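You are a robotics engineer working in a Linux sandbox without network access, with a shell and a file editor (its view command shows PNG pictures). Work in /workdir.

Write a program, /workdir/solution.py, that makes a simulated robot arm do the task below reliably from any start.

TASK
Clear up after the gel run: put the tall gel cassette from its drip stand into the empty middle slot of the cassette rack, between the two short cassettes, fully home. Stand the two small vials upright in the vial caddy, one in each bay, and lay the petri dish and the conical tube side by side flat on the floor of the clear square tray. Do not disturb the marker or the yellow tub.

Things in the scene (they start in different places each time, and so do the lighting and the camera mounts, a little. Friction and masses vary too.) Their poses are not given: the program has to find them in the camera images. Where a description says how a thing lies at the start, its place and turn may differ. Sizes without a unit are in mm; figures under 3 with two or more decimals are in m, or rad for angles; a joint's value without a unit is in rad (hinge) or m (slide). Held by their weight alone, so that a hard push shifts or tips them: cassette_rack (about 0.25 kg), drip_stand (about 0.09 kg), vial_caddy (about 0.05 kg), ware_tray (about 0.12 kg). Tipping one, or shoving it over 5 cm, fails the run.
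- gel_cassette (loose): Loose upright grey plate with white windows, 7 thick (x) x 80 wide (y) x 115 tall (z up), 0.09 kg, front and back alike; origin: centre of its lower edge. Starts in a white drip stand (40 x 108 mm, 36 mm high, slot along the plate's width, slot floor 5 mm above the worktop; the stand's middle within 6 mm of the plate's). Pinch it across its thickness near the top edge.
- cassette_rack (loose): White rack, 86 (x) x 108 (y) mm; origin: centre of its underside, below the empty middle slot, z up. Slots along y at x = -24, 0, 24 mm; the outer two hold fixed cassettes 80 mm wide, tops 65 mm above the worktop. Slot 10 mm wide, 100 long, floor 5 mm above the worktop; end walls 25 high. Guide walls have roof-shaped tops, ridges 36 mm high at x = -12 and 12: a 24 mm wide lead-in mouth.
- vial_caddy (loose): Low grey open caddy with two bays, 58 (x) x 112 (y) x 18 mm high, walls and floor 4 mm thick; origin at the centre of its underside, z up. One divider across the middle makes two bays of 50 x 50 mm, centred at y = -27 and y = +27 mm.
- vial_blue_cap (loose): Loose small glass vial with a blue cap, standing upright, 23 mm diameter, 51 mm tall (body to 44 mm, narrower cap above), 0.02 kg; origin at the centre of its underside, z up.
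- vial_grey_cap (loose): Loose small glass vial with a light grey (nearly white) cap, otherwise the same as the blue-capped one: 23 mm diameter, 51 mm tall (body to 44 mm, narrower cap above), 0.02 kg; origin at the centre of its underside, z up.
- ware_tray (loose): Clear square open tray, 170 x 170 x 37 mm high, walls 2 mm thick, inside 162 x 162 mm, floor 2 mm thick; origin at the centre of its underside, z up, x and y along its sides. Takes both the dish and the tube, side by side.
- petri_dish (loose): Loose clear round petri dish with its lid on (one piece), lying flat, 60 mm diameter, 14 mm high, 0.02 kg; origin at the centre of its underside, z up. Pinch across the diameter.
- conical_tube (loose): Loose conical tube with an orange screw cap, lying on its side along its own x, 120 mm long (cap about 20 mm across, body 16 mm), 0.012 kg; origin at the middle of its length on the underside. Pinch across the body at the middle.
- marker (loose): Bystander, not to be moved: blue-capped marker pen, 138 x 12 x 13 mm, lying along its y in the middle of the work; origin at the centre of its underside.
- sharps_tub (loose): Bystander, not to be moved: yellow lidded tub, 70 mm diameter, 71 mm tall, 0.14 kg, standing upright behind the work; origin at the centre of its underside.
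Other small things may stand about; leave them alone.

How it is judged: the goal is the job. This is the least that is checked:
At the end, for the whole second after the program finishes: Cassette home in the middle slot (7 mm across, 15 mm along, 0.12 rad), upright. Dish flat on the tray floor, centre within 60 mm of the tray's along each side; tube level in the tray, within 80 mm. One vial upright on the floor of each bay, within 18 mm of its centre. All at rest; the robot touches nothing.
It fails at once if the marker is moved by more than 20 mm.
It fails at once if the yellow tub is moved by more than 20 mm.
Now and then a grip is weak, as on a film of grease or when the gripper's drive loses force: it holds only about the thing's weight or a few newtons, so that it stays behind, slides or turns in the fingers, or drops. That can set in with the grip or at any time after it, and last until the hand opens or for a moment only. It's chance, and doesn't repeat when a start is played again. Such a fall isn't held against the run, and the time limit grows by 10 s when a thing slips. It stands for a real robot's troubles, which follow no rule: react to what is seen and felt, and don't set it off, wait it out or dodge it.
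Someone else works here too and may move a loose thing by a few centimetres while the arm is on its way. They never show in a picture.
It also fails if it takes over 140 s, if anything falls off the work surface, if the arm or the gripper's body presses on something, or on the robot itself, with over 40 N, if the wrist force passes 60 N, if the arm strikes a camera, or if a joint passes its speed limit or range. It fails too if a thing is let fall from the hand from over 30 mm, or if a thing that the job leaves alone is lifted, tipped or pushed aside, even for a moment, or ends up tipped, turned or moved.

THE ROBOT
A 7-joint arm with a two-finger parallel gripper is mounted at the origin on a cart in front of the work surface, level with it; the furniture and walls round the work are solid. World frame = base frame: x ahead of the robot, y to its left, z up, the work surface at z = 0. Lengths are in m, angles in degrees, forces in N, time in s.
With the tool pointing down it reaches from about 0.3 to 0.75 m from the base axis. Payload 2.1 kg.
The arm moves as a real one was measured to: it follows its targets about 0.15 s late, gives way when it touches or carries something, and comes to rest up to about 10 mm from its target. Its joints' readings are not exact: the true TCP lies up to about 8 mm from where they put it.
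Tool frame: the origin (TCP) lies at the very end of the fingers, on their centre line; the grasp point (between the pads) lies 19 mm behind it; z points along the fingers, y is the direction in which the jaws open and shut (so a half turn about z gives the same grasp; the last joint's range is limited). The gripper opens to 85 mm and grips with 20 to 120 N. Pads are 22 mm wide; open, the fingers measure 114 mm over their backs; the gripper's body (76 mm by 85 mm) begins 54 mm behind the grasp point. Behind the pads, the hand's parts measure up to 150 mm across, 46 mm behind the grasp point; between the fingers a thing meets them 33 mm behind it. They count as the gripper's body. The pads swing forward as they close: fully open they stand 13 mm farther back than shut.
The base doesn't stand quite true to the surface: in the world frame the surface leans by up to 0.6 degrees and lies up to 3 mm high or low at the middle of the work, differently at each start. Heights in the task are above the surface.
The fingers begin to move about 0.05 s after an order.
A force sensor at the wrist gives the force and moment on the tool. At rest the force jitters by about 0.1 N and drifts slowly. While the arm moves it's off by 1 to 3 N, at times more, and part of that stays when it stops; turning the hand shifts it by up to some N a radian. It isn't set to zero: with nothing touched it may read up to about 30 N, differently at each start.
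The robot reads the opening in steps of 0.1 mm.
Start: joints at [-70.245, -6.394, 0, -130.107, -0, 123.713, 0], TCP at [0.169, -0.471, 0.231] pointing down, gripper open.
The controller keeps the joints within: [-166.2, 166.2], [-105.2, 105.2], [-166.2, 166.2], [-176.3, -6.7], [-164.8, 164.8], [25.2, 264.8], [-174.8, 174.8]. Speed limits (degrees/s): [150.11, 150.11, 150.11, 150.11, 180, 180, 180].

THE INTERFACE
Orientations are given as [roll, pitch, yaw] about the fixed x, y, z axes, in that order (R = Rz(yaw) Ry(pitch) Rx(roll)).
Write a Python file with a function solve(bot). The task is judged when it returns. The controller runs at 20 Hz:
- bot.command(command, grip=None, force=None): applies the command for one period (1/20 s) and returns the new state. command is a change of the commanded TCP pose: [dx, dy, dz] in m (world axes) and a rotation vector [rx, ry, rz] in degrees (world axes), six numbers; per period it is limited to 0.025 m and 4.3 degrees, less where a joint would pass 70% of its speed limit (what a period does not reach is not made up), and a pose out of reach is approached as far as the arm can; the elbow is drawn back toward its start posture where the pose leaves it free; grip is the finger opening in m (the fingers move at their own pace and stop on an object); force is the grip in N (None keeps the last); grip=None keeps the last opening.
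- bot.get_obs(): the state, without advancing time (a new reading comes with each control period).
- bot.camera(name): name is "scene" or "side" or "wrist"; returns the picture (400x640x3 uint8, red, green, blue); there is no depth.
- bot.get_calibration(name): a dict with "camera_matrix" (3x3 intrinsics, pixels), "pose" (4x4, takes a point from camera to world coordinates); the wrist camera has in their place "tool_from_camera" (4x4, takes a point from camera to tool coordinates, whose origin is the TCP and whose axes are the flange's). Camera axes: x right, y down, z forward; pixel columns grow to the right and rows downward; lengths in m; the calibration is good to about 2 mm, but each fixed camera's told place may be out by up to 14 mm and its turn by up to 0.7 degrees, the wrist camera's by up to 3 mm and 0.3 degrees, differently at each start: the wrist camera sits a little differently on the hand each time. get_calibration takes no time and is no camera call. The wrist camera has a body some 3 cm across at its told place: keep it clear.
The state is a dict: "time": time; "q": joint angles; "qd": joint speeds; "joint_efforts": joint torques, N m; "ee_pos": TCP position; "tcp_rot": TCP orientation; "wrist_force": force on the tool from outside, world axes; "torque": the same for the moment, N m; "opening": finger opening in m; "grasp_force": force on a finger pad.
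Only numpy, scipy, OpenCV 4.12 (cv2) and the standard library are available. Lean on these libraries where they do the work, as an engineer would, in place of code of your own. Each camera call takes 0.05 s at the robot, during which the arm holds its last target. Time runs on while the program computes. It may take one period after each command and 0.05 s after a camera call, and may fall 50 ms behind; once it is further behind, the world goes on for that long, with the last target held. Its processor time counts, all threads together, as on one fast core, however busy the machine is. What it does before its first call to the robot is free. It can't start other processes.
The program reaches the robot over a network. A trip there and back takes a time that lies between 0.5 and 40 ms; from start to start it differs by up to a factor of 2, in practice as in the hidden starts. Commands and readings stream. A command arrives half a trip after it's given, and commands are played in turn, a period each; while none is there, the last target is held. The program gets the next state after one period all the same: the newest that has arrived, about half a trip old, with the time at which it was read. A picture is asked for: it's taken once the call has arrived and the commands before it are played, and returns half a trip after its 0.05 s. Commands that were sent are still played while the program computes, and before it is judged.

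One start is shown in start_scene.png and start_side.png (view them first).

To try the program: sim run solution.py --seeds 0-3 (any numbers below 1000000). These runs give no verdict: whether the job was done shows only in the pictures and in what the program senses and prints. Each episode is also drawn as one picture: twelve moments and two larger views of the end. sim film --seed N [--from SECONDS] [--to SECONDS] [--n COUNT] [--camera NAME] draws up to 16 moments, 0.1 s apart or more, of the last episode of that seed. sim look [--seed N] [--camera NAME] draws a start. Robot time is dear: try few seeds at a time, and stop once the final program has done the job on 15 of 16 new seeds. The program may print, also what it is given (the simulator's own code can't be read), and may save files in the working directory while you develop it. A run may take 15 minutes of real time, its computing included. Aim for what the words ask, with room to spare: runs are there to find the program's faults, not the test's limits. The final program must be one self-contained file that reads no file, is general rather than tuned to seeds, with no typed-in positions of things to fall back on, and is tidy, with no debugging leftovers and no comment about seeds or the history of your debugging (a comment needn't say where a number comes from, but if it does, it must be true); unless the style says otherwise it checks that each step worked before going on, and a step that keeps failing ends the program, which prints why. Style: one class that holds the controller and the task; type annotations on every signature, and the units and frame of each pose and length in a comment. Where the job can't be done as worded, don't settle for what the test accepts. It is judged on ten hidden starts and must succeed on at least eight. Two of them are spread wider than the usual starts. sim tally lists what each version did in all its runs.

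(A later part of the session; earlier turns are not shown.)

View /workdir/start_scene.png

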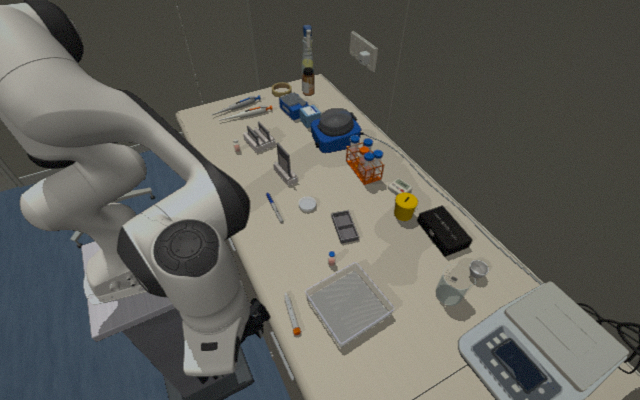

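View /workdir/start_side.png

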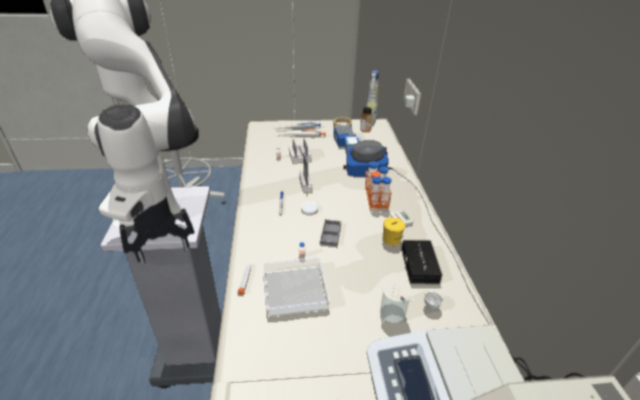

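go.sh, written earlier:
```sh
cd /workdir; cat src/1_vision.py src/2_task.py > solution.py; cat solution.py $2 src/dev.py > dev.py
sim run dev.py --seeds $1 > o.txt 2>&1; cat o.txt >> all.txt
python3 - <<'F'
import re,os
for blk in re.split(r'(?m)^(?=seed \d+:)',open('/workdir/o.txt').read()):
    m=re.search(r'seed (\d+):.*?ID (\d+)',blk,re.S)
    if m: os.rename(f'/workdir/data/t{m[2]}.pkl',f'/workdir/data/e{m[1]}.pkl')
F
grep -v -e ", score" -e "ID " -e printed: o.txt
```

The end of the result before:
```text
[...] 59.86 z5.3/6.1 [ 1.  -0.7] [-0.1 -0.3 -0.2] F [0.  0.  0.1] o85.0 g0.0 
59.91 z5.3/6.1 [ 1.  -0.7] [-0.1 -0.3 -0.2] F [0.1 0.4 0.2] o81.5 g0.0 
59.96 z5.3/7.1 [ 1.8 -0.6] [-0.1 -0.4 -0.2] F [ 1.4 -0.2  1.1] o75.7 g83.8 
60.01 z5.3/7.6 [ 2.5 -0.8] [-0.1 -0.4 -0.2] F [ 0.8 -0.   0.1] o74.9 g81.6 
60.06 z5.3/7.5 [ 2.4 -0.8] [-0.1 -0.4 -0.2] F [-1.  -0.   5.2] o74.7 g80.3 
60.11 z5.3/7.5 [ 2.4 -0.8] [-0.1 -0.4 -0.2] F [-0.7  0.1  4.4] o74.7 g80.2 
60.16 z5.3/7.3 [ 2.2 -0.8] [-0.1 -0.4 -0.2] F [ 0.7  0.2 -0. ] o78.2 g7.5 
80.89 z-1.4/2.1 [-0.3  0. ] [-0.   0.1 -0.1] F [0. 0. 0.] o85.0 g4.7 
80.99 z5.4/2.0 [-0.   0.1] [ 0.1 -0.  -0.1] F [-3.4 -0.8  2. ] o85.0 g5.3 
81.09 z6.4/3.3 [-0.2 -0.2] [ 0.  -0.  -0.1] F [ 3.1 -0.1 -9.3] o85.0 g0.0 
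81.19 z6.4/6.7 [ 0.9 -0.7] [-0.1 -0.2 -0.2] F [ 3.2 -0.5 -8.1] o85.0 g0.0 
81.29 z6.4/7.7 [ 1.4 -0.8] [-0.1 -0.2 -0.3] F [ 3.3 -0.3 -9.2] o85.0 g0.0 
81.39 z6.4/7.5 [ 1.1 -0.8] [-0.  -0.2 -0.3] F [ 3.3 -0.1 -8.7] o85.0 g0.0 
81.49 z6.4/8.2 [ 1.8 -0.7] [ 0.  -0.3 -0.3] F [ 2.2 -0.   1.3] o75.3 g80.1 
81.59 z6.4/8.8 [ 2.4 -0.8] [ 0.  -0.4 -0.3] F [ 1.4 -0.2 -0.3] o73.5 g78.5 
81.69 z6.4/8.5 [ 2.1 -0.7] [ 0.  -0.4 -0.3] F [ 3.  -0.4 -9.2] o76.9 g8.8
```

```bash
cd /workdir; cat src/2_task.py
```

```bash
cd /workdir; cat src/1_vision.py; cat go.sh src/dev.py src/drop.py
```

```text


# ------------------------------------------------------------------------------------- the hand's shape
# A stance is the hand's pose as five numbers, world: the TCP's x, y, z (m), then yaw and pitch (rad).
# At zero yaw and pitch the tool points down and its x axis ahead; the jaws' axis always stays level.
def tool_pose(stance: Array) -> Array:
    """The tool's pose (world) in a stance."""
    pose = make_pose(stance[:3])
    pose[:3, :3] = Rotation.from_euler("xyz", (np.pi, stance[4], stance[3])).as_matrix()
    return pose


def stance_of(pose: Array) -> Array:
    """The stance nearest to a tool pose (world)."""
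    return np.r_[pose[:3, 3], np.arctan2(pose[0, 1], -pose[1, 1]), np.arctan2(-pose[2, 0], -pose[2, 2])]


def arm_model(joints: Array) -> tuple[Array, Array, Array, Array]:
    """The TCP's Jacobian (m, rad, world) and the joints' stiffness, damping and inertia (SI) at these angles (rad).

    The springs and dampers, at the flange and in the joints, agree with recorded moves of this arm.
    """
    links = [(0, 0.333, 0), (0, 0, -1), (0, 0.316, 1), (0.0825, 0, 1), (-0.0825, 0.384, -1), (0, 0, 1), (0.088, 0, 1)]
    frame, frames = np.eye(4), []
    for (length, offset, quarter_turns), angle in zip(links, joints):   # modified Denavit-Hartenberg, m
        frame = frame @ make_pose((length, 0, 0), (quarter_turns * np.pi / 2, 0, 0)) @ make_pose((0, 0, offset), (0, 0, angle))
        frames.append(frame)
    axes, origins = np.array(frames)[:, :3, 2], np.array(frames)[:, :3, 3]

    def jacobian(link: int, along: float) -> Array:
        return np.c_[np.cross(axes, origins[link] + along * axes[link] - origins), axes].T * (np.arange(7) <= link)

    flange = jacobian(6, 0.107)
    stiffness = flange.T * np.repeat((750, 15), 3) @ flange + np.diag((40, 30, 50, 25, 35, 25, 10))
    damping = flange.T * np.repeat((37, 2), 3) @ flange + np.diag((4, 6, 5, 5, 3, 2, 1))
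    lumps = [(5.5, jacobian(3, 0)[:3]), (3.3, jacobian(4, 0)[:3]), (1.85, jacobian(6, 0.13)[:3])]   # kg
    return jacobian(6, 0.28), stiffness, damping, 0.06 * np.eye(7) + sum(mass * j.T @ j for mass, j in lumps)


def raised(stance: Array, height: float) -> Array:
    """The stance this much higher (m, world)."""
    return stance + (0, 0, height, 0, 0)


def hovering(stance: Array, height: float, ahead: float) -> Array:
    """The stance this much higher and farther along its heading (m, world), so that the camera sees past the fingers."""
    return stance + (ahead * np.cos(stance[3]), ahead * np.sin(stance[3]), height, 0, 0)


def setback(opening: float) -> float:
    """How far (m, tool z) the fingertips stand behind the TCP at this opening (m)."""
    return 0.05715 * (0.9945 - np.sqrt(1 - (opening / 0.1143 - 0.1045) ** 2))


def filled(xs: Sequence[float], ys: Sequence[float], zs: Sequence[float], step: float = 6) -> Array:
    """Points (m) that fill a box; its bounds and their spacing in mm."""
    return box(*(np.linspace(b[0], b[-1], int(np.ceil(abs(b[-1] - b[0]) / step)) + 1) for b in (xs, ys, zs)))


def hand_points(opening: float) -> Array:
    """Points (m, tool frame) on the outside of the fingers, hand, camera and wrist at this opening (m)."""
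    inner, back = 500 * opening, 1000 * setback(opening)
    sections = [(0, 11, inner + 7), (9, 11, inner + 8), (18, 12, inner + 13), (27, 13, inner + 15), (36, 14, inner + 15),
                (44, 19, inner + 30), (52, 19, inner + 32), (70, 19, inner / 2 + 52), (88, 19, 69)]
    half = np.vstack([filled((-x, x), (inner, y), (-back - z,), 12) for z, x, y in sections]   # mm behind the tips
                     + [filled((-38, 38), (0, 43), (-73, -100), 20), filled((-88, 40), (0, 25), (-125,), 20),
                        filled((-50, 50), (0, 50), (-170, -290), 50)])
    return np.vstack([half, half * (1, -1, 1)])


def build_bulk() -> dict[str, Array]:
    """Points (m, thing's frame) that fill the room each thing takes; the figures are in mm."""
    def walls(x: float, y: float, top: float) -> Array:
        return np.vstack([filled((-x, x), (s * y,), (0, top)) for s in (-1, 1)]
                         + [filled((s * x,), (-y, y), (0, top)) for s in (-1, 1)])

    vial = drum(*((11.5, z) for z in np.linspace(0, 51, 8)))[::2]
    return {
        "cassette": filled((-3.5, 3.5), (-40, 40), (0, 115), 7), "stand": filled((-20, 20), (-54, 54), (0, 34)),
        "rack": np.vstack([filled((-43, 43), (-54, 54), (0, 34))] + [filled((x,), (-40, 40), (36, 65)) for x in (-27, 27)]),
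        "caddy": np.vstack([walls(28, 55, 18), filled((-28, 28), (0,), (18,))]), "tray": walls(83, 83, 37),
        "dish": drum((30, 0), (30, 7), (30, 14), (15, 14)), "tube": filled((-60, 60), (-8, 8), (0, 18)),
        "blue vial": vial, "grey vial": vial, "marker": filled((-6, 6), (-69, 69), (0, 13)),
    }


# ---------------------------------------------------------------------------------------------- the task
PERIOD = 0.05                 # s, control period
FRICTION = 0.92 * np.array([0.8, 1.6, 0.9, 0.73, 0.65, 0.87, 0.37])   # N m, a little under each joint's own
OPEN = 0.085                  # m, widest opening
SURVEY = [(0.44, -0.28), (0.46, 0), (0.44, 0.28), (0.59, 0.28), (0.62, 0), (0.59, -0.28)]   # m, world, TCP
SURVEY_HEIGHT = 0.33          # m, world, TCP
WORK_LOW, WORK_HIGH = np.array([0.24, -0.52]), np.array([0.78, 0.52])   # m, world: the part of the bench in reach
SEEN = 0.38                   # least score at which a thing counts as seen where it is expected
SURE = 0.5                    # least score at which it counts as seen elsewhere
BUMP = 22.0                   # N at the wrist that end a move
TRIES = 5                     # attempts at each thing

# home: where it belongs; seat: height of its origin there above the worktop, m; width: across the pinch, m;
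# openings: of the fingers on the way in, m; tips: height of the fingertips above its origin, m; force: grip, N.
Job = namedtuple("Job", "home seat width openings tips force")
JOBS = {
    "dish": Job("tray", 0.002, 0.059, (0.082, 0.074), 0.003, 40),
    "tube": Job("tray", 0.002, 0.015, (0.040, 0.028), 0.003, 40),
    "blue vial": Job("caddy", 0.004, 0.023, (0.050, 0.036), 0.021, 40),
    "grey vial": Job("caddy", 0.004, 0.023, (0.050, 0.036), 0.021, 40),
    "cassette": Job("rack", 0.005, 0.007, (0.045,), 0.080, 70),
}
# tool: the tool's pose in the thing's frame; width, opening: as in Job, m; room: clearance round the hand, m.
Grasp = namedtuple("Grasp", "tool width opening room")
# pose: the thing's pose in the frame of its home; room: clearance round the thing and the hand, m.
Berth = namedtuple("Berth", "pose room")


def toppled(pose: Array) -> bool:
    """Whether a thing in this pose (world) has fallen over."""
    return pose[2, 2] < 0.9


class ClearUp:
    """The arm's controller and the task. A step that fails raises RuntimeError with the reason."""

    def __init__(self, bot: Any) -> None:
        self.models, self.bulk = build_models(), build_bulk()
        self.bot = bot
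        calibration = bot.get_calibration("wrist")
        self.matrix = np.array(calibration["camera_matrix"])    # px
        self.mount = np.array(calibration["tool_from_camera"])  # the camera's pose, tool frame
        self.state = bot.get_obs()
        self.sent = self.measured()                 # tool pose last ordered, world
        self.stance = stance_of(self.sent)          # stance last asked for
        self.asked = [self.stance] * 3              # the stances last asked for
        self.path = [self.sent] * 3                 # their running means as tool poses, world; the arm is at the first
        self.error = np.zeros(6)                    # from the arm to its path: m and rad, world
        self.trim = np.zeros(6)                     # added to the orders against lasting errors: m and rad, world
        self.idle_force = np.array(self.state["wrist_force"])   # the sensor's reading without contact, N, world
        self.grip, self.force = OPEN, 40.0          # opening (m) and grip (N) ordered
        self.tint = np.zeros(2)                     # the worktop's blueness and pinkness
        self.poses: dict[str, Array] = {}           # the things' poses, world
        self.soundings: list[tuple] = []            # points of the worktop: x, y, z and z's error, m, world
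        self.clutter = np.zeros((0, 3))             # points in all other things, m, world
        self.held: str | None = None
        self.in_hand = np.eye(4)                    # the held thing's pose, tool frame
        self.held_width = 0.0                       # m
        self.lifting = False                        # whether the held thing is still right above where it lay

    def say(self, text: str) -> None:
        print(f"{self.state['time']:6.1f} s  {text}")

    # ---- motion
    def measured(self) -> Array:
        """The tool's pose (world) as the joints read it."""
        turn = Rotation.from_euler("xyz", self.state["tcp_rot"], degrees=True)
        return make_pose(self.state["ee_pos"], turn.as_rotvec())

    def step(self, stance: Array, guarded: bool = True) -> None:
        """Order a stance for one period; if guarded, fail on a bump. Always fails when the held thing is lost.

        The path is smoothed, and the order leads it by as much as the arm's springs must stretch
        to overcome damping, inertia and most of the joints' friction.
        """
        self.stance, self.asked = stance, self.asked[1:] + [stance]
        self.path = self.path[1:] + [tool_pose(np.mean(self.asked, axis=0))]
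        jacobian, stiffness, damping, inertia = arm_model(np.radians(self.state["q"]))
        inverse = jacobian.T @ np.linalg.inv(jacobian @ jacobian.T + 1e-4 * np.eye(6))
        before, speed = (inverse @ twist_between(*self.path[k:k + 2]) / PERIOD for k in (0, 1))
        elbow = (np.eye(7) - inverse @ jacobian) @ np.radians(self.state["qd"])   # the arm's own motion, rad/s
        friction = FRICTION * np.tanh((0.12 * (speed + elbow) + inverse @ self.error) / 0.001)
        torque = damping @ speed + inertia @ (speed - before) / PERIOD + friction
        change = twist_between(self.sent, shifted(self.path[-1], self.trim + jacobian @ np.linalg.solve(stiffness, torque)))
        change /= max(1, np.linalg.norm(change[:3]) / 0.024, np.linalg.norm(change[3:]) / 0.072,
                      abs(inverse @ change).max() / 0.07)
        self.sent = shifted(self.sent, change)
        self.state = self.bot.command(np.r_[change[:3], np.degrees(change[3:])], grip=self.grip, force=self.force)
        self.error = twist_between(self.measured(), self.path[0])

        if self.held and self.state["opening"] < self.held_width - min(0.008, 0.5 * self.held_width):
            name, self.held = self.held, None
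            self.poses[name] = self.measured() @ self.in_hand
            raise RuntimeError(f"the {name} slipped out of the fingers")
        if self.lifting and self.state["grasp_force"] < 0.3 * self.force:
            raise RuntimeError(f"the grip on the {self.held} is weak")
        load = self.state["wrist_force"] - self.idle_force
        self.idle_force += 0.03 * load
        if guarded and np.linalg.norm(load) > BUMP:
            self.stop()
            raise RuntimeError("the hand bumped into something")

    def stop(self) -> None:
        """Ask for the stance the hand is in, which takes the load off a contact."""
        self.stance = np.r_[self.state["ee_pos"], self.stance[3:]]
        self.asked, self.path = [self.stance] * 3, [tool_pose(self.stance)] * 3
        self.error = np.zeros(6)

    def wait(self, seconds: float, guarded: bool = True) -> None:
        for _ in range(round(seconds / PERIOD)):
            self.step(self.stance, guarded)

    def move(self, *stances: Array, speed: float = 0.3, guarded: bool = True) -> None:
        """Pass through the stances on straight legs with rounded corners, at about this mean speed (m/s)."""
        start, legs = self.stance, np.diff([self.stance, *stances], axis=0)
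        lengths, turns = np.linalg.norm(legs[:, :3], axis=1), np.linalg.norm(legs[:, 3:], axis=1)
        spans = np.max([lengths / speed, np.sqrt(lengths / 0.24), turns / 0.85, np.sqrt(turns / 2)], axis=0) + 0.01
        begins = np.r_[0, np.cumsum(spans[:-1] - 0.35 * np.minimum(spans[:-1], spans[1:]))]
        for tick in range(1, int(np.ceil((begins[-1] + spans[-1]) / PERIOD)) + 1):
            share = np.clip((tick * PERIOD - begins) / spans, 0, 1)
            self.step(start + (share ** 2 * (3 - 2 * share)) @ legs, guarded)

    def settle(self, within: float = 0.002) -> None:
        """Hold the stance until the TCP is this near it (m) and true in its turn, or for a second at most."""
        self.wait(0.25)
        for tick in range(16):
            if np.linalg.norm(self.error[:3]) < within and np.linalg.norm(self.error[3:]) < 6 * within:
                break
            self.trim += 0.12 * self.error * (tick > 3)
            self.step(self.stance)

    def feel_down(self, lowest: float, push: float, speed: float) -> bool:
        """Lower the TCP (m/s) until it meets this upward force (N; True) or reaches this height (m, world)."""
        readings = []
        for _ in range(4):
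            self.step(self.stance)
            readings.append(self.state["wrist_force"])
        rest = np.mean(readings, axis=0)
        for _ in range(int((self.stance[2] - lowest) / speed / PERIOD) + 12):
            self.step(raised(self.stance, -min(speed * PERIOD, self.stance[2] - lowest)), guarded=False)
            load = self.state["wrist_force"] - rest
            if load[2] > push or np.linalg.norm(load) > push + 6:
                self.stop()
                return True
            if self.state["ee_pos"][2] < lowest + 0.002:
                break
        return False

    def work_fingers(self, opening: float) -> None:
        """Order an opening (m) and wait until the fingers stand still."""
        self.grip = opening
        self.wait(0.2, guarded=False)
        for _ in range(30):
            before = self.state["opening"]
            self.step(self.stance, guarded=False)
            if abs(self.state["opening"] - before) < 0.0003:
                break

    # ---- seeing
    def snap(self) -> tuple[Array, Array]:
        """A wrist picture, taken once the arm has come to rest, and the tool's pose (world) at the time."""
        self.wait(0.25)
        picture = self.bot.camera("wrist")
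        self.state = self.bot.get_obs()
        return picture, self.measured()

    def make_view(self, picture: Array, tool: Array) -> View:
        """Edges of a picture taken at this tool pose (world), leaving out the hand."""
        inner, back = 500 * self.state["opening"], 1000 * setback(self.state["opening"])   # mm, tool frame
        free = np.zeros(picture.shape[:2], bool)
        knuckles = project(self.mount, self.matrix, box((-11,), (0,), (-back - 22,)))[0, 1]
        left, right = project(self.mount, self.matrix, box((11,), (inner, -inner), (-back,)))[:, 0].astype(int)
< truncated lines 259-448 >
...None) -> Array:
        """Points (m, world) in all known things but these, after one far below the bench."""
        return np.vstack([np.full((1, 3), -1.0)] + [apply(pose, self.bulk[name]) for name, pose in self.poses.items()
                                                    if name not in leave_out])

    def gauge(self, *leave_out: str | None) -> Callable[[Array], float]:
        """A function that gives the clearance (m, up to 0.018) of points (m, world) from all things but these."""
        known, other = cKDTree(self.obstacles(*leave_out)), cKDTree(self.clutter)

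        def clearance(points: Array) -> float:
            return min(0.018, known.query(points, distance_upper_bound=0.018)[0].min(),
                       other.query(points, distance_upper_bound=0.014)[0].min() + 0.004)
        return clearance

    def strain(self, tool: Array) -> float:
        """The cost (in m of clearance) of a tool pose (world): for the turn to it and for nearing the arm's limits."""
        stance, wrist = stance_of(tool), apply(tool, np.array([0, 0, -0.27]))
        twist, reach = abs(stance[3] - np.arctan2(wrist[1], wrist[0])), np.hypot(*wrist[:2])
        return (0.0025 * abs(stance[3] - self.stance[3]) + 0.001 * twist + 0.1 * max(twist - 2.3, 0)
                + 0.5 * max(0.32 - reach, reach - 0.72, 0) * (abs(stance[4]) > 0.2))

    def grasps(self, name: str) -> list[tuple[Array, float, float]]:
        """The ways to pinch a thing as it lies: the tool's pose in its frame, the width and the opening (m)."""
        job, pose = JOBS[name], self.poses[name]
        if not toppled(pose):
            yaws = {"cassette": (np.pi / 2, -np.pi / 2), "tube": (0, np.pi)}.get(name, np.arange(24) * np.pi / 12)
            return [(tool_pose(np.array([x, 0, job.tips - setback(job.width), yaw, 0])), job.width, opening)
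                    for yaw in yaws for opening in job.openings for x in ((0, -0.015, 0.015) if name == "tube" else (0,))]
        # The hand leans toward the top of a toppled thing, so that it leans the other way once the thing is upright.
        width, openings, along = (0.080, (OPEN,), 0.075) if name == "cassette" else (job.width, job.openings, 0.032)
        heading, lean = np.arctan2(pose[1, 2], pose[0, 2]), np.arccos(pose[2, 2]) / 2
        spot = apply(pose, np.array([0, 0, along]))
        ways = []
        for yaw, pitch in ((heading, lean), (heading + np.pi, -lean)):
            tool = tool_pose(np.r_[spot, yaw, pitch])
            tool[:3, 3] += (setback(width) + 0.008) * tool[:3, 2]
            corners = apply(tool, box((-11, 11), (0,), (-1000 * setback(width),)))
            tool[2, 3] += max(self.worktop(spot) + 0.001 - corners[:, 2].min(), 0)
            ways += [(np.linalg.inv(pose) @ tool, width, opening) for opening in openings]
        return ways

    def choose_grasp(self, name: str) -> Grasp:
        """The pinch with the most room round the hand; a wide opening and the thing's middle are preferred."""
        pose, clearance = self.poses[name], self.gauge(name)
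        ways = self.grasps(name)
        hands = {opening: hand_points(opening) for opening in {way[2] for way in ways}}
        grasps = [Grasp(tool, width, opening, clearance(apply(pose @ tool, hands[opening]))) for tool, width, opening in ways]
        return max(grasps, key=lambda g: min(g.room, 0.014) + 0.3 * g.opening - 0.2 * abs(g.tool[0, 3]) - self.strain(pose @ g.tool))

    def choose_berth(self, name: str, in_hand: Array, width: float) -> Berth:
        """The free place in its home that leaves most room for a thing held in this pose (tool frame) and width (m)."""
        job, circle = JOBS[name], np.arange(24) * np.pi / 12
        if name == "cassette":
            spots = [(0, 0, 0), (0, 0, np.pi)]
        elif job.home == "caddy":
            spots = [(0, y, yaw) for y in (-0.027, 0.027) for yaw in circle]
        elif name == "dish":
            spots = [(-0.037 * np.sin(side), 0.037 * np.cos(side), yaw) for side in circle[::6] for yaw in circle]
        else:
            spots = [(-y * np.sin(side), y * np.cos(side), side + flip)
                     for y in (0.034, 0.044) for side in circle[::6] for flip in (0, np.pi)]
        home, hand = self.poses[job.home], hand_points(min(width + 0.014, OPEN))
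        for_hand, for_thing = self.gauge(name), self.gauge(name, job.home)
        options = []
        for x, y, yaw in spots:
            pose = make_pose((x, y, job.seat), (0, 0, yaw))
            tool = home @ pose @ np.linalg.inv(in_hand)
            vacancy = for_thing(apply(home @ pose, self.bulk[name]))
            room = min(for_hand(apply(tool, hand)), vacancy)
            options.append((room - self.strain(tool) - (vacancy < 0.008), Berth(pose, room)))
        return max(options, key=lambda option: option[0])[1]

    def next_job(self, names: Sequence[str]) -> str:
        """The first of these things that there is room to move, or else the one with the most room."""
        def room(name: str) -> float:
            grasp = self.choose_grasp(name)
            return min(grasp.room, self.choose_berth(name, np.linalg.inv(grasp.tool), grasp.width).room)

        rooms = {}
        for name in names:
            rooms[name] = room(name)
            if rooms[name] > 0.008:
                break
        return max(rooms, key=rooms.get)

    def travel(self, goal: Array) -> None:
        """Go to a stance by rising, crossing clear above everything on the way, and coming down."""
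        points = hand_points(max(self.grip, self.state["opening"]))[::2]
        if self.held:
            points = np.vstack([points, apply(self.in_hand, self.bulk[self.held])[::3]])
        swept = np.vstack([apply(tool_pose(stance * (1, 1, 0, 1, 1)), points) for stance in np.linspace(self.stance, goal, 30)])
        tops, solids = np.zeros((140, 200), np.float32), np.vstack([self.obstacles(self.held), self.clutter])

        def cells(spots: Array) -> tuple:
            return tuple(np.clip((spots[:, :2] / 0.008 + (0, 100)).astype(int), 0, np.array(tops.shape) - 1).T)
        np.maximum.at(tops, cells(solids), solids[:, 2])
        tops = cv2.dilate(tops, cv2.getStructuringElement(cv2.MORPH_ELLIPSE, (9, 9)))
        height = np.max(tops[cells(swept)] - swept[:, 2]) + 0.035
        self.move(raised(self.stance, max(height - self.stance[2], 0)), raised(goal, max(height - goal[2], 0)), goal)

    # ---- the steps of a job
    def sight(self, name: str, stance: Array, height: float, ahead: float) -> bool:
        """Find a thing and its neighbours again from this high (m) above a stance and this far ahead (m, tool x)."""
        for extra in (0, 0.1):
            self.travel(hovering(stance, height + extra, ahead))
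            view = self.look()
            if self.track(name, view, 0.06 + extra / 2):
                break
        else:
            return False
        for other in self.poses.keys() - {name, self.held, "stand"}:
            if np.linalg.norm(apply(self.poses[other], self.bulk[other])[:, :2] - stance[:2], axis=1).min() < 0.08:
                self.track(other, view, 0.04 * (other != "cassette"), SURE)
        return True

    def approach(self, stance: Array) -> None:
        """Come above a stance, unless the hand is nearly there already."""
        if np.linalg.norm((stance - self.stance)[:2]) > 0.045 or np.linalg.norm((stance - self.stance)[3:]) > 0.3:
            self.travel(raised(stance, 0.1))

    def line_up(self, name: str, aim: Callable[[], Array], height: float) -> Array:
        """Stand this high (m) above the stance aim() gives, following the thing if it has moved; returns that stance."""
        for _ in range(4):
            stance = aim()
            self.move(raised(stance, height))
            if not self.track(name, self.look(), 0.05):
                raise RuntimeError(f"the {name} is not to be seen from close by")
            if np.linalg.norm((aim() - stance)[:3]) < 0.007:
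                return aim()
        raise RuntimeError(f"the {name} does not stay in one place")

    def pick(self, name: str) -> None:
        """Pinch a thing and lift it."""
        def aim() -> Array:
            return stance_of(self.poses[name] @ grasp.tool)

        grasp = self.choose_grasp(name)
        self.grip, self.force = grasp.opening, JOBS[name].force
        if not self.sight(name, aim() * (1, 1, 1, 1, 0), 0.11, 0.0):
            raise RuntimeError(f"the {name} is not where it was")
        grasp = self.choose_grasp(name)
        self.grip = grasp.opening
        above = max(apply(self.poses[name], self.bulk[name])[:, 2].max() - aim()[2] + 0.018, 0.045)
        self.approach(aim())
        stance = self.line_up(name, aim, above)
        floor = apply(self.poses[name], self.bulk[name])[:, 2].min()
        touch = stance[2] + floor - apply(tool_pose(stance), hand_points(grasp.opening))[:, 2].min()   # TCP height, world
        if stance[2] - touch < 0.016:
            self.move(raised(stance, max(touch - stance[2] + 0.022, 0.02)), speed=0.1)
            self.settle()
            if not self.feel_down(touch - 0.014, 3, 0.025) or self.stance[2] > touch + 0.011:
                raise RuntimeError(f"the fingers did not find the worktop beside the {name}")
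            error = self.stance[2] - touch
            self.say(f"touch {error * 1000:.1f}")
            self.poses[name] = make_pose((0, 0, error)) @ self.poses[name]
            self.sound(name, 0.001)
            self.move(aim(), guarded=False)
        else:
            self.move(raised(stance, above - 0.008), speed=0.1)
            self.settle()
            if self.feel_down(stance[2], 4, 0.05):
                raise RuntimeError(f"the fingers struck something on the way down to the {name}")
        self.settle()
        self.work_fingers(0.0)
        if abs(self.state["opening"] - grasp.width) > 0.004:
            raise RuntimeError(f"the fingers closed to {self.state['opening'] * 1000:.0f} mm on the {name}")
        self.in_hand = np.linalg.inv(grasp.tool)
        self.in_hand[[0, 2], 3] = (np.linalg.inv(self.measured()) @ self.poses[name])[[0, 2], 3]
        self.held, self.held_width = name, self.state["opening"]
        self.lift()

    def lift(self) -> None:
        """Lift the thing just pinched; if the grip gives way, put it back at once."""
        start, self.lifting = self.stance, True
        try:
            self.move(raised(start, 0.045), speed=0.07)
        except RuntimeError:
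            self.lifting = False
            if self.held:
                self.held = None
                self.stop()
                self.move(start, speed=0.06, guarded=False)
                self.wait(0.15, guarded=False)
            raise
        self.lifting = False

    def place(self, name: str, again: bool) -> None:
        """Set the held thing down in its home, let go and rise clear of it.

        If it stops short again after a new look at its home, it must have slid in the fingers.
        """
        def aim() -> Array:
            return stance_of(self.poses[job.home] @ berth.pose @ np.linalg.inv(self.in_hand))

        job, berth = JOBS[name], self.choose_berth(name, self.in_hand, self.held_width)
        if not self.sight(job.home, aim(), 0.14 if job.home == "tray" else 0.1, 0.03):
            self.search(job.home)
        berth = self.choose_berth(name, self.in_hand, self.held_width)
        self.approach(aim())
        stance = self.line_up(job.home, aim, {"tray": 0.075, "caddy": 0.068, "rack": 0.078}[job.home])
        self.move(raised(stance, 0.045 if name == "cassette" else 0.022), speed=0.1)
        self.settle()
        self.feel_down(stance[2] - 0.03, 5 if name == "cassette" else 3, 0.03)
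        early = self.state["ee_pos"][2] - stance[2]
        self.say(f"contact {early * 1000:.1f} mm early; home dz {(self.poses[job.home][2, 3] - self.worktop(self.poses[job.home][:3, 3])) * 1000:.1f}")
        if early > 0.011:
            self.look()
            self.feel_down(stance[2], 9, 0.03)
            early = self.state["ee_pos"][2] - aim()[2]
            if early > (0.024 if again else 0.011):
                raise RuntimeError(f"the {name} stopped {early * 1000:.0f} mm short of its place")
        self.wait(0.1, guarded=False)
        self.poses[name] = self.resting(name, self.poses[job.home] @ berth.pose)
        self.held = None
        self.work_fingers(min(self.held_width + (0.03 if name == "cassette" else 0.014), OPEN))
        self.move(raised(self.stance, 0.05), speed=0.08)
        self.move(hovering(self.stance, 0.04, 0.03))

    def confirm(self, name: str) -> None:
        """Check from above that a thing just set down is in its home and at rest."""
        for _ in range(8):
            view, before = self.look(), self.poses[name]
            self.track(JOBS[name].home, view, 0.0)
            seen = self.track(name, view, 0.0 if name == "cassette" else 0.05)
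            self.say(f"{name} {self.score:.2f} {(1000 * apply(np.linalg.inv(self.poses[JOBS[name].home]), self.poses[name][:3, 3])).round(1)}")
            if not seen or not self.is_home(name):
                raise RuntimeError(f"the {name} is not seen in its place")
            if np.linalg.norm(self.poses[name][:2, 3] - before[:2, 3]) < (0.002 if name == "tube" else 0.006):
                return
        raise RuntimeError(f"the {name} does not come to rest")

    def recover(self, name: str) -> None:
        """After a failed step, rise straight up; if the thing is not held, find out where it is."""
        if not self.held and self.grip == 0:
            self.work_fingers(min(self.state["opening"] + 0.02, OPEN))
        self.move(raised(self.stance, max(0.14 - self.stance[2], 0.05)), speed=0.12, guarded=False)
        if not self.held:
            self.grip = OPEN
            self.wait(0.4)
            if abs(self.stance[4]) > 0.2 or not self.track(name, self.look(), 0.04, 0.6):
                self.search(name)

    def put_away(self, name: str) -> None:
        """Take a thing to its home, trying again from wherever it is after a failure."""
        for attempt in range(TRIES):
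            try:
                if attempt:
                    self.recover(name)
                    if not self.held and self.is_home(name):
                        return
                again = self.held is not None
                if not again:
                    self.pick(name)
                self.place(name, again)
                return self.confirm(name)
            except RuntimeError as reason:
                self.say(str(reason))
        raise RuntimeError(f"{TRIES} attempts at the {name} have failed")

    def run(self) -> None:
        self.survey()
        waiting = list(JOBS)
        while waiting:
            name = self.next_job(waiting)
            self.put_away(name)
            waiting.remove(name)


def solve(bot: Any) -> None:
    task = ClearUp(bot)
    try:
        task.run()
    except RuntimeError as reason:
        task.say(f"giving up: {reason}")
```

```text
"""Clear up after a gel run: cassette into its rack, vials into the caddy, dish and tube into the tray.

Things are found by matching the edges of simple solid models with edges in wrist-camera pictures.
Lengths are in m, angles in rad, forces in N and times in s unless a comment says otherwise.
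A pose is a 4x4 matrix that takes points from a thing's own frame to the world (robot base) frame.
"""
from __future__ import annotations

from collections import namedtuple
from typing import Any, Callable, Sequence

import cv2
import numpy as np
from scipy import fft, ndimage
from scipy.spatial import ConvexHull, cKDTree
from scipy.spatial.transform import Rotation

Array = np.ndarray
cv2.setNumThreads(1)

# A convex piece of a thing. corners: Nx3, m, thing's frame; planes: its faces' equations, or None if it
# hides nothing; cues: (edge channel, +1 if the channel is higher inside else -1, weight) for its outline.
Part = namedtuple("Part", "corners planes cues")
# parts: list of Part; period: rad, the least turn about the vertical after which it looks the same (0: round).
Model = namedtuple("Model", "parts period")
# camera: pose of the camera, world; matrix: intrinsics, px; free: mask of the pixels the hand leaves free;
# edges: channel -> (Nx2 places in px, Nx2 unit gradients, search tree).
View = namedtuple("View", "camera matrix free edges")
# pose: the thing's pose, world; score: share of its outline that was seen, 0..1.
Fit = namedtuple("Fit", "pose score")


# ---------------------------------------------------------------------------------------------- geometry
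def make_pose(place: Sequence[float] = (0, 0, 0), turn: Sequence[float] = (0, 0, 0)) -> Array:
    """Pose from a place (m) and a rotation vector (rad), both in the parent frame."""
    pose = np.eye(4)
    pose[:3, :3] = cv2.Rodrigues(np.asarray(turn, float))[0]
    pose[:3, 3] = place
    return pose


def apply(pose: Array, points: Array) -> Array:
    """Take points (m) from the pose's own frame to its parent frame."""
    return points @ pose[:3, :3].T + pose[:3, 3]


def twist_between(start: Array, end: Array) -> Array:
    """The shift (m) and rotation vector (rad), parent axes, that take the first pose to the second."""
    return np.r_[end[:3, 3] - start[:3, 3], Rotation.from_matrix(end[:3, :3] @ start[:3, :3].T).as_rotvec()]


def shifted(pose: Array, twist: Array) -> Array:
    """The pose after a shift (m) and a turn about its own origin (rotation vector, rad), parent axes."""
    result = make_pose(pose[:3, 3] + twist[:3], twist[3:])
    result[:3, :3] = result[:3, :3] @ pose[:3, :3]
    return result


def project(camera: Array, matrix: Array, points: Array) -> Array:
    """Pixels of points (m) given in the same frame as the camera's pose."""
    local = (points - camera[:3, 3]) @ camera[:3, :3]
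    return local[:, :2] / np.maximum(local[:, 2:], 0.01) * matrix[0, 0] + matrix[:2, 2]


def pick_pixels(mask: Array, pixels: Array) -> Array:
    """A mask's values at these pixels; those outside the picture take the border's."""
    cols, rows = np.clip(pixels.round().astype(int), 0, np.array(mask.shape[::-1]) - 1).T
    return mask[rows, cols]


def cast(view: View, pixels: Array, height: float) -> Array:
    """Where the pixels' rays meet the level plane at this height: Nx2, m, world."""
    rays = np.c_[(pixels - view.matrix[:2, 2]) / view.matrix[0, 0], np.ones(len(pixels))] @ view.camera[:3, :3].T
    return view.camera[:2, 3] + rays[:, :2] * ((height - view.camera[2, 3]) / np.minimum(rays[:, 2:], -0.05))


def box(xs: Sequence[float], ys: Sequence[float], zs: Sequence[float]) -> Array:
    """Corners (m) of a box from its bounds in mm; a single bound makes it a flat rectangle."""
    return np.array([(x, y, z) for x in xs for y in ys for z in zs]) / 1000


def drum(*rings: tuple[float, float]) -> Array:
    """Corners (m) of a round solid about z from its rings' (radius, z) in mm."""
    angles = np.linspace(0, 2 * np.pi, 24, endpoint=False)
    return np.vstack([np.c_[r * np.cos(angles), r * np.sin(angles), np.full(24, z)] for r, z in rings]) / 1000


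def solid(corners: Array, *cues: tuple[str, int, float]) -> Part:
    """An opaque part; corners in m, thing's frame."""
    return Part(corners, np.unique(ConvexHull(corners).equations.round(7), axis=0), cues)


def sheer(corners: Array, *cues: tuple[str, int, float]) -> Part:
    """A clear or flat part, which hides nothing; corners in m, thing's frame."""
    return Part(corners, None, cues)


def moved(model: Model, pose: Array) -> Model:
    """The same thing described in another frame; pose takes the old frame to the new."""
    parts = [(sheer if p.planes is None else solid)(apply(pose, p.corners), *p.cues) for p in model.parts]
    return Model(parts, model.period)


# ------------------------------------------------------------------------------------------------ models
def build_models() -> dict[str, Model]:
    """The things' shapes in their own frames as the task gives them; the figures are in mm."""
    edge, dark, blue, bright = ("any", 1, 1.0), ("light", -1, 1.0), ("blue", 1, 1.0), ("light", 1, 1.0)
    faint = ("any", 1, 0.4)

    def guide(x: float, floor: float) -> Array:
        return np.vstack([box((x - 7, x + 7), (-50, 50), (floor + 20, floor + 24)), box((x,), (-50, 50), (floor + 31,))])

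    cassette = [solid(box((-3.5, 3.5), (-40, 40), (25, 115)), dark, blue),
                sheer(box((-3.5, 3.5), (-40, 40), (115,)), ("any", 1, 2.0))]
    cassette += [solid(guide(x, 0), faint) for x in (-12, 12)]
    plate = [solid(box((-3.5, 3.5), (-40, 40), (0, 115)), dark, blue, edge)]
    plate += [sheer(box((x,), (-31, 31), (10, 85)), bright) for x in (-3.6, 3.6)]
    rack = [solid(box((-43, 43), (-54, 54), (0, 25)), edge)]
    for x in (-24, 24):
        rack += [solid(box((x - 3.5, x + 3.5), (-40, 40), (25, 65)), dark, blue),
                 sheer(box((x - 3.5, x + 3.5), (-40, 40), (65,)), edge)]
    rack += [solid(guide(x, 5), faint) for x in (-36, -12, 12, 36)]
    caddy = [sheer(box((-29, 29), (-56, 56), (0, 18)), dark, blue)]
    caddy += [sheer(box((-25, 25), (y - 25, y + 25), (18,)), faint) for y in (-27, 27)]
    tray = [sheer(box((-84.7, 84.7), (-84.7, 84.7), (37.5,)), blue, ("light", 1, 0.5), faint),
            sheer(box((-81.7, 81.7), (-81.7, 81.7), (37.5,)), ("blue", -1, 0.7), ("light", -1, 0.5), faint),
            sheer(box((-79.7, 79.7), (-79.7, 79.7), (1,)), blue)]
    dish = [sheer(drum((27.5, 0), (30.3, 14)), blue, bright)]
    along_x = make_pose((0, 0, 0.009), (0, np.pi / 2, 0))
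    tube = [solid(apply(along_x, drum((9.5, 47.5), (9.5, 60))), ("orange", 1, 3.0)),
            sheer(apply(along_x, drum((2.6, -60), (7.6, -38), (7.4, 50))), ("blue", 1, 0.6), edge)]
    liquid = sheer(drum((9, 2), (9, 22)), ("pink", 1, 1.0))
    cap = drum((8.4, 45), (8.4, 51))
    marker = [solid(box((-6, 6), (22, 69), (3, 10)), ("cobalt", 1, 2.0)), sheer(box((-5.5, 5.5), (-69, 25), (3, 9)), blue)]
    return {
        "cassette": Model(cassette, np.pi), "plate": Model(plate, np.pi), "rack": Model(rack, np.pi), "caddy": Model(caddy, np.pi),
        "tray": Model(tray, np.pi / 2), "dish": Model(dish, 0.0), "tube": Model(tube, 2 * np.pi),
        "blue vial": Model([liquid, solid(cap, ("cobalt", 1, 1.5))], 0.0),
        "grey vial": Model([liquid, solid(cap, ("blue", 1, 0.6), ("any", 1, 0.6), ("cobalt", 1, -1.0))], 0.0),
        "marker": Model(marker, 2 * np.pi),
    }


# ------------------------------------------------------------------------------------------------ vision
ANGLE_PX = 6.0   # px of distance that one rad of difference in direction counts for when edges are matched
GATES = (5, 4, 3, 2.5, 2, 2)   # px: reach of the matching in each round of a fit
CELL = 0.0025    # m, world: grid of the coarse search


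def colour_planes(picture: Array) -> tuple[Array, Array, Array]:
    """Log brightness, blueness and pinkness of each pixel; the last two hardly change in a shadow."""
    red, green, blue = cv2.split(cv2.log(cv2.GaussianBlur(picture.astype(np.float32), (0, 0), 0.8) + 2))
    return (red + green + blue) / 3, blue - red, red + blue - 2 * green


def edge_keys(channel: str, pixels: Array, normals: Array) -> Array:
    """Search keys of edge points: place (px) and direction; on channel 'any' without the sign."""
    if channel == "any":
        normals = np.c_[normals[:, 0] ** 2 - normals[:, 1] ** 2, 2 * normals[:, 0] * normals[:, 1]] / 2
    return np.c_[pixels, ANGLE_PX * normals]


def find_edges(picture: Array, free: Array, bench_tint: Array) -> dict[str, tuple[Array, Array, cKDTree]]:
    """Sub-pixel edge points of each channel; bench_tint is the worktop's (blueness, pinkness)."""
    light, blue, pink = colour_planes(picture)
    blue, pink = blue - np.float32(bench_tint[0]), pink - np.float32(bench_tint[1])
    trust = np.minimum(cv2.exp(cv2.erode(light, np.ones((3, 3), np.uint8))) / 110, 1)  # dark pixels' colour is noisy
    planes = {"light": light / 0.014,
              "blue": cv2.GaussianBlur(np.clip(blue, -0.01, 0.16), (0, 0), 0.6) / 0.0045,
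              "pink": np.clip(np.minimum(pink, -blue), 0.04, 0.2) / 0.012,
              "orange": np.clip(-blue, 0.15, 0.7) / 0.05,
              "cobalt": np.clip(blue, 0.2, 0.7) / 0.04}
    plain = free & (cv2.dilate((abs(blue) * trust > 0.25).astype(np.uint8), np.ones((5, 5), np.uint8)) == 0)
    found = {}
    for channel, plane in planes.items():
        gain = 100 / 8 * (trust if channel in ("blue", "pink") else 1)
        dx, dy = cv2.Sobel(plane, -1, 1, 0) * gain, cv2.Sobel(plane, -1, 0, 1) * gain
        thin = cv2.Canny(dx.astype(np.int16), dy.astype(np.int16), 70, 110, L2gradient=True)
        rows, cols = np.nonzero(thin * (plain if channel in ("light", "blue") else free))
        size = cv2.magnitude(dx, dy)
        normals = np.c_[dx[rows, cols], dy[rows, cols]] / size[rows, cols, None]
        pixels = np.c_[cols, rows].astype(float)
        behind, ahead = (ndimage.map_coordinates(size, (pixels + k * normals).T[::-1], order=1) for k in (-1, 1))
        shift = 0.5 * (ahead - behind) / np.maximum(2 * size[rows, cols] - ahead - behind, 1e-3)
        found[channel] = (pixels + np.clip(shift, -0.6, 0.6)[:, None] * normals, normals)
    apart = cKDTree(found["light"][0]).query(found["blue"][0], distance_upper_bound=1.5)[0] > 1.5
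    found["any"] = tuple(np.vstack([a, b[apart]]) for a, b in zip(found["light"], found["blue"]))
    return {c: (p, n, cKDTree(edge_keys(c, p, n), balanced_tree=False)) for c, (p, n) in found.items()}


def bench_mask(picture: Array, bench_tint: Array) -> Array:
    """The pixels on this side of the worktop's near border, which is at the top of the picture."""
    light, blue, _ = colour_planes(picture[::2, ::2])
    alike = (abs(blue - bench_tint[0]) < 0.03) & (light > np.percentile(light, 70) - 0.35)
    alike = cv2.morphologyEx(alike.astype(np.uint8), cv2.MORPH_OPEN, np.ones((13, 13), np.uint8))
    alike[len(alike) // 2:] = 1
    return cv2.fillConvexPoly(np.zeros(picture.shape[:2], np.uint8), 2 * cv2.convexHull(cv2.findNonZero(alike)), 1) > 0


def silhouette(shape: tuple[int, ...], pixels: Array) -> Array:
    """Mask of the pixels' convex hull with a small margin."""
    ring = cv2.convexHull(pixels.round().astype(np.int32))
    return cv2.polylines(cv2.fillConvexPoly(np.zeros(shape, np.uint8), ring, 1), [ring], True, 1, 7) > 0


def masked(view: View, mask: Array) -> View:
    """The part of a view that lies within a mask."""
    edges = {}
    for channel, (pixels, normals, _) in view.edges.items():
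        keep = pick_pixels(mask, pixels)
        edges[channel] = (pixels[keep], normals[keep], cKDTree(edge_keys(channel, pixels[keep], normals[keep])))
    return view._replace(free=view.free & mask, edges=edges)


def find_clutter(pictures: Sequence[Array], views: Sequence[View], bench_tint: Array, known: Array) -> Array:
    """Points (m, world) that may lie in other things than the known points: the space no view shows to be empty."""
    grid = np.stack(np.mgrid[0.28:0.9:0.008, -0.56:0.56:0.008, 0.004:0.14:0.012], axis=-1)
    empty, seen = np.zeros(grid.shape[:3], bool), np.zeros(grid.shape[:3], bool)
    for picture, view in zip(pictures, views):
        light, blue, _ = colour_planes(picture)
        thing = (blue > bench_tint[0] + 0.025) | (blue < bench_tint[0] - 0.2) | (light < np.percentile(light, 70) - 1.2)
        thing = cv2.morphologyEx(thing.astype(np.uint8), cv2.MORPH_CLOSE, np.ones((7, 7), np.uint8)) > 0
        pixels = project(view.camera, view.matrix, grid.reshape(-1, 3))
        seen |= pick_pixels(view.free, pixels).reshape(seen.shape)
        empty |= pick_pixels(view.free & ~thing, pixels).reshape(seen.shape)
    outlines = cKDTree(known[:, :2]).query(grid[:, :, 0, :2], distance_upper_bound=0.02)[0] < 0.02
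    base = ndimage.binary_opening(seen[:, :, 0] & ~empty[:, :, 0] & ~ndimage.binary_fill_holes(outlines), np.ones((2, 2)))
    return grid[base[:, :, None] & np.logical_and.accumulate(~empty, axis=2)]


def outline(model: Model, eye: Array, spacing: float) -> dict[str, tuple[Array, Array, Array]]:
    """Points on the visible outlines of the model's parts, seen from eye (m, thing's frame), spacing m apart.

    Returns channel -> (points, unit normals that point up the channel's gradient, weights), thing's frame.
    """
    ahead = -eye / np.linalg.norm(eye)
    across = np.linalg.svd(ahead[None])[2][1:]
    samples: dict[str, list] = {}
    for part in model.parts:
        rays = part.corners - eye
        flat = (1000 * rays @ across.T / (rays @ ahead)[:, None]).astype(np.float32)
        ring = part.corners[cv2.convexHull(flat, returnPoints=False).ravel()]
        sides = np.roll(ring, -1, axis=0) - ring
        lengths = np.linalg.norm(np.cross(sides, ahead), axis=1) + 1e-9
        marks = np.arange(spacing / 2, lengths.sum(), spacing)
        side = np.searchsorted(np.cumsum(lengths), marks)
        points = ring[side] + sides[side] * (1 - (np.cumsum(lengths)[side] - marks) / lengths[side])[:, None]
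        normals = np.cross(sides[side], points - eye)
        normals /= np.linalg.norm(normals, axis=1, keepdims=True) + 1e-12
        normals *= np.sign(np.sum(normals * (part.corners.mean(axis=0) - points), axis=1))[:, None]
        seen = np.ones(len(points), bool)
        for other in model.parts:
            if other is not part and other.planes is not None:
                depth = points @ other.planes[:, :3].T + other.planes[:, 3] + 0.00005
                rate = (eye - points) @ other.planes[:, :3].T + 1e-12
                enter = np.where(rate < 0, -depth / rate, 0).max(axis=1)
                seen &= enter >= np.where(rate > 0, -depth / rate, 1).min(axis=1)
        for channel, sign, weight in part.cues:
            samples.setdefault(channel, []).append((points[seen], sign * normals[seen], np.full(seen.sum(), weight)))
    return {channel: tuple(np.concatenate(column) for column in zip(*rows)) for channel, rows in samples.items()}


def refine(model: Model, pose: Array, views: Sequence[View], spread: Sequence[float],
           axes: Array = np.eye(3), gates: Sequence[float] = GATES) -> Fit:
    """Draw the model's outline onto the nearest edges (robust Gauss-Newton) and score the match.

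    spread: how far the pose may be off along (m) and about (rad) the given axes (columns, world).
    gates: the reach of the matching in each round, px.
    """
    drift, spread = np.zeros(6), np.asarray(spread, float)
    spacing = min(0.004, max(np.ptp(part.corners, axis=0).max() for part in model.parts) / 12)
    groups = [(view, channel, *samples) for view in views for channel, samples in
              outline(model, apply(np.linalg.inv(pose), view.camera[:3, 3]), spacing).items()]
    whole = sum(weights[weights > 0].sum() for *_, weights in groups) / len(views)
    for gate in gates:
        normal_matrix, right_side, matched, visible = np.eye(6), -drift, 0.0, 0.0
        for view, channel, points, normals, weights in groups:
            points, normals = apply(pose, points), normals @ pose[:3, :3].T
            pixels = project(view.camera, view.matrix, points)
            keep = pick_pixels(view.free, pixels)
            visible += weights[keep & (weights > 0)].sum()
            places, _, tree = view.edges[channel]
            if not keep.any() or not len(places):
                continue
            points, normals, weights, pixels = points[keep], normals[keep], weights[keep], pixels[keep]
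            facing = (normals @ view.camera[:3, :3])[:, :2]
            foreshortening = np.linalg.norm(facing, axis=1) + 1e-9
            facing /= foreshortening[:, None]
            distance, nearest = tree.query(edge_keys(channel, pixels, facing), distance_upper_bound=gate + 1)
            hit = np.isfinite(distance)
            miss = np.sum((places[np.where(hit, nearest, 0)] - pixels) * facing, axis=1)
            matched += np.sum(weights * hit * np.exp(-0.5 * (miss / 1.2) ** 2))
            zoom = view.matrix[0, 0] / ((points - view.camera[:3, 3]) @ view.camera[:3, 2]) / foreshortening
            jacobian = np.c_[normals @ axes, np.cross(points - pose[:3, 3], normals) @ axes] * zoom[:, None] * spread
            trust = 0.3 * np.maximum(weights, 0) * hit / (1 + (2.5 * miss / gate) ** 2) ** 2
            normal_matrix += jacobian.T @ (jacobian * trust[:, None])
            right_side += jacobian.T @ (trust * miss)
        step = np.linalg.solve(normal_matrix, right_side)
        drift += step
        pose = shifted(pose, ((step * spread).reshape(2, 3) @ axes.T).ravel())
    return Fit(pose, matched / max(visible, whole * (0.6 if len(views) == 1 else 1.5)))


def propose(model: Model, views: Sequence[View], low: Array, high: Array, yaws: Array, count: int) -> list[Array]:
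    """The likeliest poses (world, at height 0) of a model between the corners low and high (m, world).

    Edges are cast onto the levels of the model's outline as seen from above and correlated with it.
    """
    samples = outline(model, np.array([0, 0, 100.0]), CELL)
    margin = max(np.linalg.norm(part.corners[:, :2], axis=1).max() for part in model.parts) + 2 * CELL
    origin = low - margin
    shape = tuple(fft.next_fast_len(int(n)) for n in (high - low + 2 * margin) / CELL + 1)
    cells = origin + CELL * np.indices(shape)[:, ::4, ::4].reshape(2, -1).T
    layers = []
    for channel, (points, normals, weights) in samples.items():
        power = 2 if channel == "any" else 1
        levels = np.round(points[:, 2] / 0.012)
        for level in np.unique(levels):
            on = levels == level
            height = points[on, 2].mean()
            field, cover = np.zeros(shape, np.complex64), np.zeros(len(cells), np.float32)
            for view in views:
                pixels, gradients, _ = view.edges[channel]
                spots = cast(view, pixels, height)
                index = np.round((spots - origin) / CELL).astype(int)
                inside = np.all((index >= 0) & (index < shape), axis=1)
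                along = (cast(view, pixels[inside] + gradients[inside, ::-1] * (1, -1), height) - spots[inside]) @ (1, 1j)
                np.add.at(field, tuple(index[inside].T), abs(along) * (-1j * along / abs(along)) ** power / CELL)
                cover += pick_pixels(view.free, project(view.camera, view.matrix, np.c_[cells, np.full(len(cells), height)]))
            cover = cv2.resize(cover.reshape(-(-shape[0] // 4), -1), shape[::-1])
            spectrum = fft.fft2(ndimage.gaussian_filter(field / (cover + 1), 0.7))
            layers.append((spectrum, points[on, :2] @ (1, 1j), normals[on, :2] @ (1, 1j), weights[on], power))
    best, best_yaw = np.full(shape, -np.inf), np.zeros(shape)
    for yaw in yaws:
        total = np.zeros(shape, np.complex64)
        for spectrum, spots, normals, weights, power in layers:
            spots = spots * np.exp(1j * yaw) / CELL
            kernel = np.zeros(shape, np.complex64)
            np.add.at(kernel, (-spots.real.round().astype(int), -spots.imag.round().astype(int)),
                      weights * np.conj(normals * np.exp(1j * yaw)) ** power)
            total += spectrum * fft.fft2(kernel)
        match = fft.ifft2(total).real
        best_yaw[match > best] = yaw
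        best = np.maximum(best, match)
    peaks = np.argwhere(best == ndimage.maximum_filter(best, 5))
    peaks = peaks[np.all((origin + peaks * CELL >= low) & (origin + peaks * CELL <= high), axis=1)]
    peaks = peaks[np.argsort(-best[tuple(peaks.T)])[:count]]
    return [make_pose((*(origin + peak * CELL), 0), (0, 0, best_yaw[tuple(peak)])) for peak in peaks]
cd /workdir; cat src/1_vision.py src/2_task.py > solution.py; cat solution.py $2 src/dev.py > dev.py
sim run dev.py --seeds $1 > o.txt 2>&1; cat o.txt >> all.txt
python3 - <<'F'
import re,os
for blk in re.split(r'(?m)^(?=seed \d+:)',open('/workdir/o.txt').read()):
    m=re.search(r'seed (\d+):.*?ID (\d+)',blk,re.S)
    if m: os.rename(f'/workdir/data/t{m[2]}.pkl',f'/workdir/data/e{m[1]}.pkl')
F
grep -v -e ", score" -e "ID " -e printed: o.txt


import pickle, os, traceback
_solve = solve
def solve(bot):
    rec = dict(states=[], shots=[], tracks=[], says=[])
    class W:
        def get_calibration(s, n): return bot.get_calibration(n)
        def get_obs(s): return bot.get_obs()
        def camera(s, n):
            im = bot.camera(n); rec['shots'].append((im, bot.get_obs())); return im
        def command(s, c, grip=None, force=None):
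            o = bot.command(c, grip=grip, force=force); rec['states'].append((o, T[0].stance, grip, T[0].held, T[0].in_hand.copy())); return o
    T = []
    init, track = ClearUp.__init__, ClearUp.track
    def init2(s, b): init(s, b); T.append(s)
    def track2(s, name, view, *a, **k):
        b = s.poses[name].copy(); r = track(s, name, view, *a, **k)
        rec['tracks'].append((len(rec['shots']) - 1, name, b, s.poses[name].copy(), s.score, view.camera, np.packbits(view.free)))
        return r
    ClearUp.__init__, ClearUp.track = init2, track2
    try: _solve(W())
    except Exception: print(traceback.format_exc())
    ClearUp.__init__, ClearUp.track = init, track
    rec['cal'] = bot.get_calibration('wrist'); rec['tint'] = T[0].tint; rec['mount'] = T[0].mount
    rec['end'] = {n: bot.camera(n) for n in ('scene', 'side')}; rec['poses'] = T[0].poses
    i = int.from_bytes(os.urandom(4), 'big'); print('ID', i)
    pickle.dump(rec, open(f'/workdir/data/t{i}.pkl', 'wb'))

# test harness: lets go of chosen things in mid-carry, once each
JOBS = {k: JOBS[k] for k in ("blue vial", "cassette", "grey vial")}
JOBS_ALL = dict(JOBS); JOBS["dish"] = Job("tray", 0.002, 0.059, (0.082, 0.074), 0.003, 40)
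_step = ClearUp.step
def step(self, stance, guarded=True):
    d = self.__dict__.setdefault('dropped', {})
    if self.held and d.get(self.held, 0) >= 0:
        d[self.held] = d.get(self.held, 0) + 1
        if d[self.held] == 34:
            d[self.held] = -1; self.say(f'TEST drop at z {self.stance[2]:.3f}'); self.grip = self.held_width + 0.004; self.n = 5
    if getattr(self, 'n', 0):
        self.n -= 1
        if not self.n: self.grip = 0.0
    _step(self, stance, guarded)
ClearUp.step = step
def run(self):
    self.survey()
    for n in ("blue vial", "cassette"):
        try: self.put_away(n)
        except RuntimeError as e: self.say(str(e))
ClearUp.run = run
```

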